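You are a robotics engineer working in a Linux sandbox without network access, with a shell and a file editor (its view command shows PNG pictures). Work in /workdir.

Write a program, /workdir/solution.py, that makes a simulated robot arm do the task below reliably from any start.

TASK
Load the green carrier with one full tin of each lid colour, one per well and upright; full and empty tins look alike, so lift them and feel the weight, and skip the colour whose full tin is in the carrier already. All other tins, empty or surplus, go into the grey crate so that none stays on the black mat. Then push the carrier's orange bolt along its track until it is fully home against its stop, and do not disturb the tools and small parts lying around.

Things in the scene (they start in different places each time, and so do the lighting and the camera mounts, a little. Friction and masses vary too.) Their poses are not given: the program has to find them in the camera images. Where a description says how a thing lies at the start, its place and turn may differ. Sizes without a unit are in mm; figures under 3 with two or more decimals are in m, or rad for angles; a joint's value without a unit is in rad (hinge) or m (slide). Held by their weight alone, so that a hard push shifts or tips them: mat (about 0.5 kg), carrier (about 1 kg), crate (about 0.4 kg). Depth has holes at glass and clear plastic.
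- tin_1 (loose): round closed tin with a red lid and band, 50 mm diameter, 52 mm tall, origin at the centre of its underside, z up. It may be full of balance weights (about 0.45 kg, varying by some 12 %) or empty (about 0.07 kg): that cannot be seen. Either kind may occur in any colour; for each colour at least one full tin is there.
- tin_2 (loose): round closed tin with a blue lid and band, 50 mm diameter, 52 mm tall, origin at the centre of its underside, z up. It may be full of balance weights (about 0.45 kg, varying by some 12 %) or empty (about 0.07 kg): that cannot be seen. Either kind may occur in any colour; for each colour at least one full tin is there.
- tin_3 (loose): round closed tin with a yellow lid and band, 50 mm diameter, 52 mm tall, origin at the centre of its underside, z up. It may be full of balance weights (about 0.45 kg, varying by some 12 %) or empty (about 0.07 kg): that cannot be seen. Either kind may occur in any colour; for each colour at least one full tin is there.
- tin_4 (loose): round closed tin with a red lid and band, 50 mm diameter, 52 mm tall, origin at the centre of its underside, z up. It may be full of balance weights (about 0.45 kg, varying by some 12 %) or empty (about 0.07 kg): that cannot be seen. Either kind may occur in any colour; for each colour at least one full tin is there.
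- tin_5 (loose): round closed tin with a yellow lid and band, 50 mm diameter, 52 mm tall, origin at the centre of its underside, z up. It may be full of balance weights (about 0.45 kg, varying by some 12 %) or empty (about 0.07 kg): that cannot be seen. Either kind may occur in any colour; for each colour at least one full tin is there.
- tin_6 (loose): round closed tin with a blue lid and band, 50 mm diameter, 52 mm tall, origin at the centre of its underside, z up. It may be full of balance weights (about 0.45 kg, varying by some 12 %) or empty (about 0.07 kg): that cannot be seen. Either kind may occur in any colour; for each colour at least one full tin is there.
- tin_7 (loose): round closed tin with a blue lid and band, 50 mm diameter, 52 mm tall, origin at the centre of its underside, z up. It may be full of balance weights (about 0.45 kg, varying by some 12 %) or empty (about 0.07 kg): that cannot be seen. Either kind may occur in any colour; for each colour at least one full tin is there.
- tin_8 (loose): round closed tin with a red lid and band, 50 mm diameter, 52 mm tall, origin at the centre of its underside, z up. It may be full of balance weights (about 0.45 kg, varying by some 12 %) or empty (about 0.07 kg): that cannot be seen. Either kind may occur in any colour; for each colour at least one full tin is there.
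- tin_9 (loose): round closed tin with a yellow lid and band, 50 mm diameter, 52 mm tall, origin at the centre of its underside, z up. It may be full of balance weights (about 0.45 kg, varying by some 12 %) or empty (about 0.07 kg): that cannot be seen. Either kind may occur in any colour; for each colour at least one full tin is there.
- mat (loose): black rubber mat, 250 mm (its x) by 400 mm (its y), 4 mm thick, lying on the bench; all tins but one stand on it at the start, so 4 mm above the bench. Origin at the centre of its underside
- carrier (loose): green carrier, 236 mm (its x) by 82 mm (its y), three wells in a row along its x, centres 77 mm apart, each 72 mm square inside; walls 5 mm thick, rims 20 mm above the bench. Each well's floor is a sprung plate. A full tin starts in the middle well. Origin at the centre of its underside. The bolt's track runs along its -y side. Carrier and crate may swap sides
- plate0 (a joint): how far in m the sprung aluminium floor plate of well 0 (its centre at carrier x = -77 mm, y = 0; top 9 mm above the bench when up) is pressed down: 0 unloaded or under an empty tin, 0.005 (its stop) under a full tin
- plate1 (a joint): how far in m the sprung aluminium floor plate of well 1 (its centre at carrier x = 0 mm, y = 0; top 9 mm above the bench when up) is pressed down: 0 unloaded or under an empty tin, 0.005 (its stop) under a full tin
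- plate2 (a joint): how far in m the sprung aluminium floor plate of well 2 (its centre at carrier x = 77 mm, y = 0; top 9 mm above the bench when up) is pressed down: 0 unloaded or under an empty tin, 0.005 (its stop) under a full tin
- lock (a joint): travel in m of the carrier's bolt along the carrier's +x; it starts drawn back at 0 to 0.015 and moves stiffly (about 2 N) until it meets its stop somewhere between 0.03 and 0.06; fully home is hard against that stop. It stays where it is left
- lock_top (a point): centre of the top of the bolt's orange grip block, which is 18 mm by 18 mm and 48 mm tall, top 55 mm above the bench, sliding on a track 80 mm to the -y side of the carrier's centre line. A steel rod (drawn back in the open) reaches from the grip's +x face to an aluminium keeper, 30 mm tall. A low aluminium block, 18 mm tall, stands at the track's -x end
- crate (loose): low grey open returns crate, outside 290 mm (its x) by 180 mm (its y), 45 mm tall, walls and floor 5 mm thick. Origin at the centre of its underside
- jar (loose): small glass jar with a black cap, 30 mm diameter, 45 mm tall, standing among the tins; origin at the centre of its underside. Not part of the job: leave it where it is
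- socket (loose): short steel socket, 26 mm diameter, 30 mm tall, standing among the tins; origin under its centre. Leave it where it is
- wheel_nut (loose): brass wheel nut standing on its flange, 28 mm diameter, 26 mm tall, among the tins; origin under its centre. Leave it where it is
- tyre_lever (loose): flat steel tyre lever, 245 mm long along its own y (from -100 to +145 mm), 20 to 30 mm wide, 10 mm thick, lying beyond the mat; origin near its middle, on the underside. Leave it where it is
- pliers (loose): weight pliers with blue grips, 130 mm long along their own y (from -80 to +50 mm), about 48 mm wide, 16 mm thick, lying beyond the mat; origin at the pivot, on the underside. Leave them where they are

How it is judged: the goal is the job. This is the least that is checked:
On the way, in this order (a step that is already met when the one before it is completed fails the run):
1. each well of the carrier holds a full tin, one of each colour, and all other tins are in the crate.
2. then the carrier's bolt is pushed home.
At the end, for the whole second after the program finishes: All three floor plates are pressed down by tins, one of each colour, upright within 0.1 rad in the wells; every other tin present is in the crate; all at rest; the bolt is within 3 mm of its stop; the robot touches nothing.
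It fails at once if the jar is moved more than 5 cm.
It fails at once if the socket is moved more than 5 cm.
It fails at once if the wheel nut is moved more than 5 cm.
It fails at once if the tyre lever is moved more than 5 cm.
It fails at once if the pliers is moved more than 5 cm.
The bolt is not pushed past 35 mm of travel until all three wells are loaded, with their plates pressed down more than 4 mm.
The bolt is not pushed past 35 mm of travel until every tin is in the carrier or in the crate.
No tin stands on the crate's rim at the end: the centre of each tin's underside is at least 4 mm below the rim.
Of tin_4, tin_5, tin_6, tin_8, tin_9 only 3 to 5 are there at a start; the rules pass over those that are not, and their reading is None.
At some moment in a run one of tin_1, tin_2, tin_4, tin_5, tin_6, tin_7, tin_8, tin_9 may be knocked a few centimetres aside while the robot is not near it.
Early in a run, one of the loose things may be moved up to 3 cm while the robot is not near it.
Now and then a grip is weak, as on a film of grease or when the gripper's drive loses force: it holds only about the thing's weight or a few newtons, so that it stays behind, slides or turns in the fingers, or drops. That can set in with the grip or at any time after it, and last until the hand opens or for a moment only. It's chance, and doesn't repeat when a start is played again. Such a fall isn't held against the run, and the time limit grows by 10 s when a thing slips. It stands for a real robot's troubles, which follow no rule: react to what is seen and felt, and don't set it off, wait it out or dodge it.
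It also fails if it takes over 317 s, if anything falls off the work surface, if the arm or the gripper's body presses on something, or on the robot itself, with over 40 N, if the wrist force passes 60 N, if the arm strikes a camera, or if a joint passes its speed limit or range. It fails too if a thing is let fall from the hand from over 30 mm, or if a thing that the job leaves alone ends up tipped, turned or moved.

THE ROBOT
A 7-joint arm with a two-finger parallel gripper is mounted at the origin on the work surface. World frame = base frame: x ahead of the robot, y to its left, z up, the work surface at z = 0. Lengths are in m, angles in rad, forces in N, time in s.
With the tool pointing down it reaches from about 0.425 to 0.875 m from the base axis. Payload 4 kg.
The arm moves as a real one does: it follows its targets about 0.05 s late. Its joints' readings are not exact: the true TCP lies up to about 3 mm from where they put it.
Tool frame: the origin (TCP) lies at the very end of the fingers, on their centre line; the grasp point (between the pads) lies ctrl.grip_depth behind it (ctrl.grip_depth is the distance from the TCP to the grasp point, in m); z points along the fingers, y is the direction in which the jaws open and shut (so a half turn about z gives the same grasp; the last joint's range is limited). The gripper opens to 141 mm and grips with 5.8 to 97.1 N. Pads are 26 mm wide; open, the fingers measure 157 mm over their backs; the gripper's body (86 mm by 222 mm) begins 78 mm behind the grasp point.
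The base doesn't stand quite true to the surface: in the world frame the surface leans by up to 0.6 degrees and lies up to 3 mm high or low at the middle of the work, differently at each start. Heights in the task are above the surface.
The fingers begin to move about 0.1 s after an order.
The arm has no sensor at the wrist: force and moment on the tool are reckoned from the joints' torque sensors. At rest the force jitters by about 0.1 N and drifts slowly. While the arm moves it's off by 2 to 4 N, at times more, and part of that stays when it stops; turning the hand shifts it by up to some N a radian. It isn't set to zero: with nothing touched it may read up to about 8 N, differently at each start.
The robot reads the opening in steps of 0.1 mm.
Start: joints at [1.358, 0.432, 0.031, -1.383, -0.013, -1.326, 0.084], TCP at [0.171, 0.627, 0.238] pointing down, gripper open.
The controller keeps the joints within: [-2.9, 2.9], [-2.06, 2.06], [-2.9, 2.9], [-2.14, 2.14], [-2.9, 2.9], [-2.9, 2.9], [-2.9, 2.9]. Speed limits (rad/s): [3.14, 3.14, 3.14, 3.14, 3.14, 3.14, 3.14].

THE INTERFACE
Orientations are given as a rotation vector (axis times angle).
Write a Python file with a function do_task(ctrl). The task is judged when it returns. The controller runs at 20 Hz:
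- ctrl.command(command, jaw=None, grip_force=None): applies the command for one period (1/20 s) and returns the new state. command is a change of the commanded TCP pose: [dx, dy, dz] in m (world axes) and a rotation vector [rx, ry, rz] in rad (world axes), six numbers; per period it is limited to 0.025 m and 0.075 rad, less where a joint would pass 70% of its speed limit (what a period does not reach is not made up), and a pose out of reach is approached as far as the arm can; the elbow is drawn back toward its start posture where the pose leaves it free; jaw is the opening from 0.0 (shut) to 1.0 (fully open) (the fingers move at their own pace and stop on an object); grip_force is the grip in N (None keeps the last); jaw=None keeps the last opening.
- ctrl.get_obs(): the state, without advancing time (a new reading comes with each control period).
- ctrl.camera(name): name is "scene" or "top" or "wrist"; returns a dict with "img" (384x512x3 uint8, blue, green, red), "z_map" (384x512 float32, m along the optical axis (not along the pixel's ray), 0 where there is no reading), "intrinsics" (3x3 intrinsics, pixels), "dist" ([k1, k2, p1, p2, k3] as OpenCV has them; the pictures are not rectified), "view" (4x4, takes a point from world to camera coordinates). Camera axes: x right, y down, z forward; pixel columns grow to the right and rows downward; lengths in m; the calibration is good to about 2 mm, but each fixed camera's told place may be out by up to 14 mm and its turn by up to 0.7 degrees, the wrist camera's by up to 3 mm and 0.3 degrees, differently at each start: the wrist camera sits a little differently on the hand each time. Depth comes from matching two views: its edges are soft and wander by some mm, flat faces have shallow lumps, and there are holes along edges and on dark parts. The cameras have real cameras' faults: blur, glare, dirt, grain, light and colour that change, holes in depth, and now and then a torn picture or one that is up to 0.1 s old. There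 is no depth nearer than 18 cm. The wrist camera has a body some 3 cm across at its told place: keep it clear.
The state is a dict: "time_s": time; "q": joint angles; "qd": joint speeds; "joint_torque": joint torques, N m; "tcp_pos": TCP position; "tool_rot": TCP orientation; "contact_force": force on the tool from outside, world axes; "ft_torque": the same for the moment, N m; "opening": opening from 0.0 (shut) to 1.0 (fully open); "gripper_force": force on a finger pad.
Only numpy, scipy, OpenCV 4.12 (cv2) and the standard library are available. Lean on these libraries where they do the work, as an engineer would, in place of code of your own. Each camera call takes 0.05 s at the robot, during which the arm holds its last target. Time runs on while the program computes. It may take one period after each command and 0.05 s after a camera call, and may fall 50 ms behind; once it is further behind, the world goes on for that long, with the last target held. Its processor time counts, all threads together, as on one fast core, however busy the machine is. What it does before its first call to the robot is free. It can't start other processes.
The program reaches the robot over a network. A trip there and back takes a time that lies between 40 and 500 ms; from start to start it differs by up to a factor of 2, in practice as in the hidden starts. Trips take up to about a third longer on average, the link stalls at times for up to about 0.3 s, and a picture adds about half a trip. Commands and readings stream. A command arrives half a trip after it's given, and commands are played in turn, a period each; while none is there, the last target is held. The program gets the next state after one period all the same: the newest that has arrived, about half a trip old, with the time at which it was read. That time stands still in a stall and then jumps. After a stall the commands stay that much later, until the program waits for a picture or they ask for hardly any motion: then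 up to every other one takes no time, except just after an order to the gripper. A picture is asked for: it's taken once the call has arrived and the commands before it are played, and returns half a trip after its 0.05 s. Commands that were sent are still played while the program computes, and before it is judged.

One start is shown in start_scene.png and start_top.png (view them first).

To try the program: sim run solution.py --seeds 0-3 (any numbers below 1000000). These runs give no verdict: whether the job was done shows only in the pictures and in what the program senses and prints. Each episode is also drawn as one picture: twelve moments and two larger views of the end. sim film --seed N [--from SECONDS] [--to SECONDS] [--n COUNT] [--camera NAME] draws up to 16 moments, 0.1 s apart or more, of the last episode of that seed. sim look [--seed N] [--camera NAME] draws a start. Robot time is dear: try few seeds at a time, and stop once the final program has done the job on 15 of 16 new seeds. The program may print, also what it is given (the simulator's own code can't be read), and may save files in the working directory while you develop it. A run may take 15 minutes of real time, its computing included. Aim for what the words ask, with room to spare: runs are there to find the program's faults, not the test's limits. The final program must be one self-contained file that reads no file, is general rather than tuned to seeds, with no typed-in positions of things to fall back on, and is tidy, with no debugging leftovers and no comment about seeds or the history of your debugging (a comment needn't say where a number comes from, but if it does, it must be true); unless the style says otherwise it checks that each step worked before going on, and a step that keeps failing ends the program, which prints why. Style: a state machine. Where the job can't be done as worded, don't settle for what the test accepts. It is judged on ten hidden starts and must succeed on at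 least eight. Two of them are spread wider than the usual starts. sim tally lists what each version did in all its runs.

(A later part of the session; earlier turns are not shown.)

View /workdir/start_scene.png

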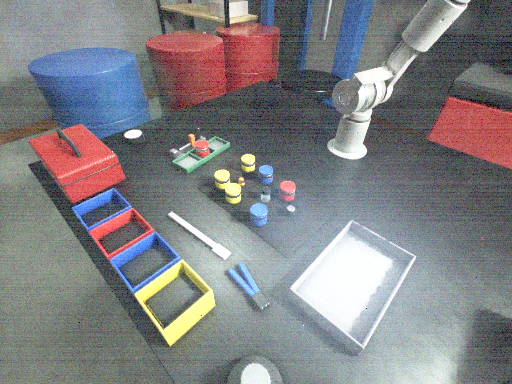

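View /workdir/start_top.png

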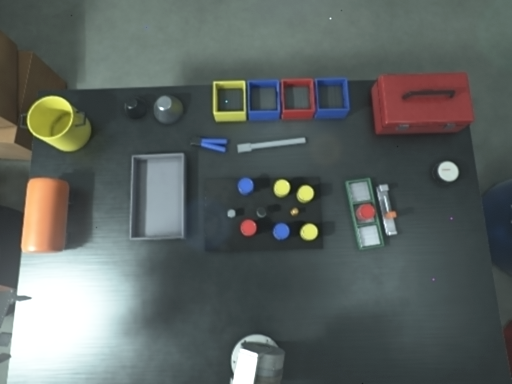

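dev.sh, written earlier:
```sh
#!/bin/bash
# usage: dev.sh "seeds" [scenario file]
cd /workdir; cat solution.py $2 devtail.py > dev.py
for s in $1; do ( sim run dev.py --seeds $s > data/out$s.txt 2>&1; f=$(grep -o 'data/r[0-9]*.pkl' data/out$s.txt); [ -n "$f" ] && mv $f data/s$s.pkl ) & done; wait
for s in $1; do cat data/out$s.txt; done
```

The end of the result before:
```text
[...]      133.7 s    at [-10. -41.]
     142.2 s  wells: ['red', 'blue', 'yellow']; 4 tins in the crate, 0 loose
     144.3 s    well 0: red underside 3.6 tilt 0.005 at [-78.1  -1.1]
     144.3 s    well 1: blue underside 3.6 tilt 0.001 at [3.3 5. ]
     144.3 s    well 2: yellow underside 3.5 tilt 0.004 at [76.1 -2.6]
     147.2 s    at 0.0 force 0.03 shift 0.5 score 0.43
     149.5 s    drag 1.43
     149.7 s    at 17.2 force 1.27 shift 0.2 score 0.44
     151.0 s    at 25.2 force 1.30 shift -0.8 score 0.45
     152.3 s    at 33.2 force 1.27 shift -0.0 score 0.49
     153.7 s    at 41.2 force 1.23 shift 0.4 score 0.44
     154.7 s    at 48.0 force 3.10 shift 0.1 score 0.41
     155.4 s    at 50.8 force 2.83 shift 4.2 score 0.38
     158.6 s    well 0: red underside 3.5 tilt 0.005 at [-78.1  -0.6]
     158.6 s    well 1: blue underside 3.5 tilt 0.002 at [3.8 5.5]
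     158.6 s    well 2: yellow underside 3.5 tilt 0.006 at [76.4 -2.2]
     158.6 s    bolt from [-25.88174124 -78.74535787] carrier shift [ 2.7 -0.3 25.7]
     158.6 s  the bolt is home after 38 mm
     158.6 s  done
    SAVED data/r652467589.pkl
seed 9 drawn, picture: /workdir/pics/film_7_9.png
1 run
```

View /workdir/pics/film_8_0.png

```bash
cd /workdir; cat > scen_lay.py <<'E'


def _scenario(job):
    """lay two tins down on purpose (one of them then stood on its head), then sort as usual"""
    job.survey(); job.slips=1
    global plan_grasp
    real=plan_grasp
    def flipped(tin,obs,must,yaw):
        f=Tin(tin.centre,-tin.axis); return real(f,obs,True,yaw)
    def turn(xy):
        job.target=min(job.sort_blobs()[0],key=lambda b:gap(b.xy,xy))
        job.measure(); job.grasp(); xy=job.parking_spot()[0]; job.park(); return xy
    plan_grasp=flipped
    for n in (1,2):
        c=[b for b in job.sort_blobs()[0] if b.level and job.wanted(job.bench.colour_at(b.xy))]
        xy=max(c,key=lambda b:b.xy[0]).xy
        for _ in range(n): xy=turn(xy)
    plan_grasp=real
    job.say('--- scenario set')
    job.survey=lambda: State.CHOOSE
    job.wanted=lambda c: True if job.tin.tilt>.5 else c not in job.wells
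    job.choose0=job.choose
    def choose():
        odd=[b for b in job.sort_blobs()[0] if not b.level or job.bench.shows_bare_metal(b.xy,b.top)]
        if not odd: return State.DONE
        job.target=odd[0]; return State.MEASURE
    job.choose=choose
    job.run()
E
./dev.sh 3 scen_lay.py
```

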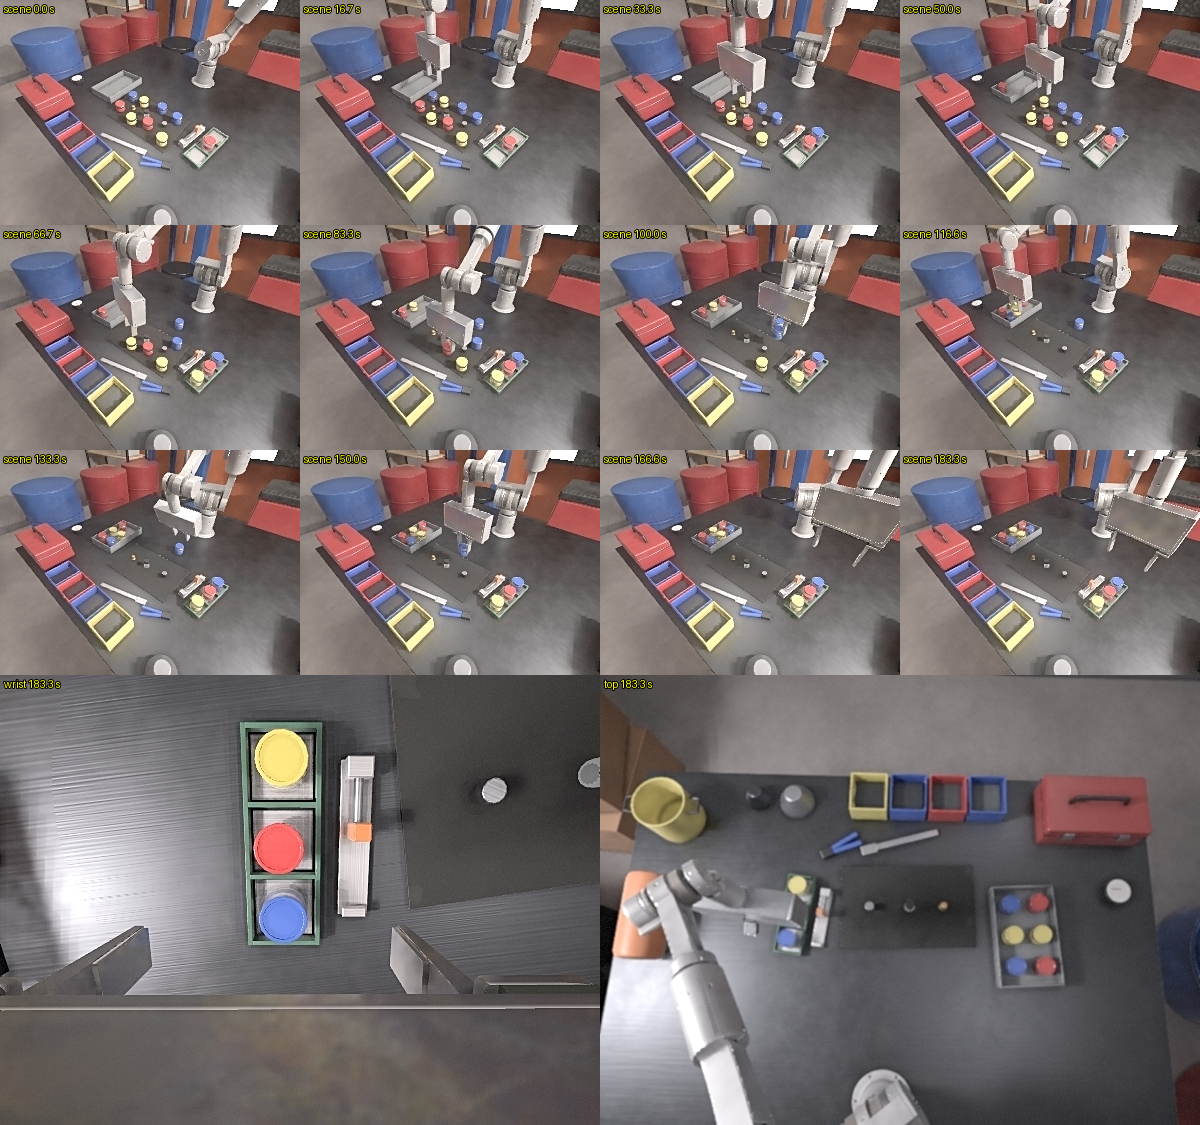

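```text
seed 3: ran (37.64 s, 1.04 s of it while the program computed)
  peaks (forces smoothed over 0.04 s; joint_speed as a share of its limit): {'wrist_N': 2.68, 'joint_speed': 0.81}
  printed:
       9.1 s    carrier [0.51130911 0.32178329] 0.049 0.74 [0.59 0.  ] crate [ 0.40963445 -0.44903137] -0.084 0.74
      14.3 s    well 1: yellow underside 3.6 tilt 0.003 at [-1.5 -5. ]
      14.3 s  yellow is loaded already; to sort: yellow, blue, blue, red, blue, red
      17.0 s    tin blue [563.2 -74.2  28.7] tilt 0.003 axis [-0. -0.  1.] grasp yaw 0.65 pitch 0.80 set -0.77 False open 0.074 room 28.8
      26.8 s    held [12.   0.8 -4. ] [-0.719  0.004 -0.695] share 1.00 n 2205 expected [10.4  0.  -1.4] [-0.719 -0.001 -0.695]
      29.5 s    set down short 0.0 pitch -0.77
      30.6 s  blue tin is put down lying
    Traceback (most recent call last):
      File "/workdir/dev.py", line 1342, in do_task
        (globals().get('_scenario') or Job.run)(job); job.say('done')
        ~~~~~~~~~~~~~~~~~~~~~~~~~~~~~~~~~~~~~~~^^^^^
      File "/workdir/dev.py", line 1317, in _scenario
        for _ in range(n): xy=turn(xy)
                              ~~~~^^^^
      File "/workdir/dev.py", line 1312, in turn
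        job.measure(); job.grasp(); xy=job.parking_spot()[0]; job.park(); return xy
        ~~~~~~~~~~~^^
      File "/workdir/dev.py", line 943, in measure
        raise Setback("the tin is no longer there")
    program.Setback: the tin is no longer there
    
    SAVED data/r718720836.pkl
seed 3 drawn, picture: /workdir/pics/film_9_3.png
1 run
```

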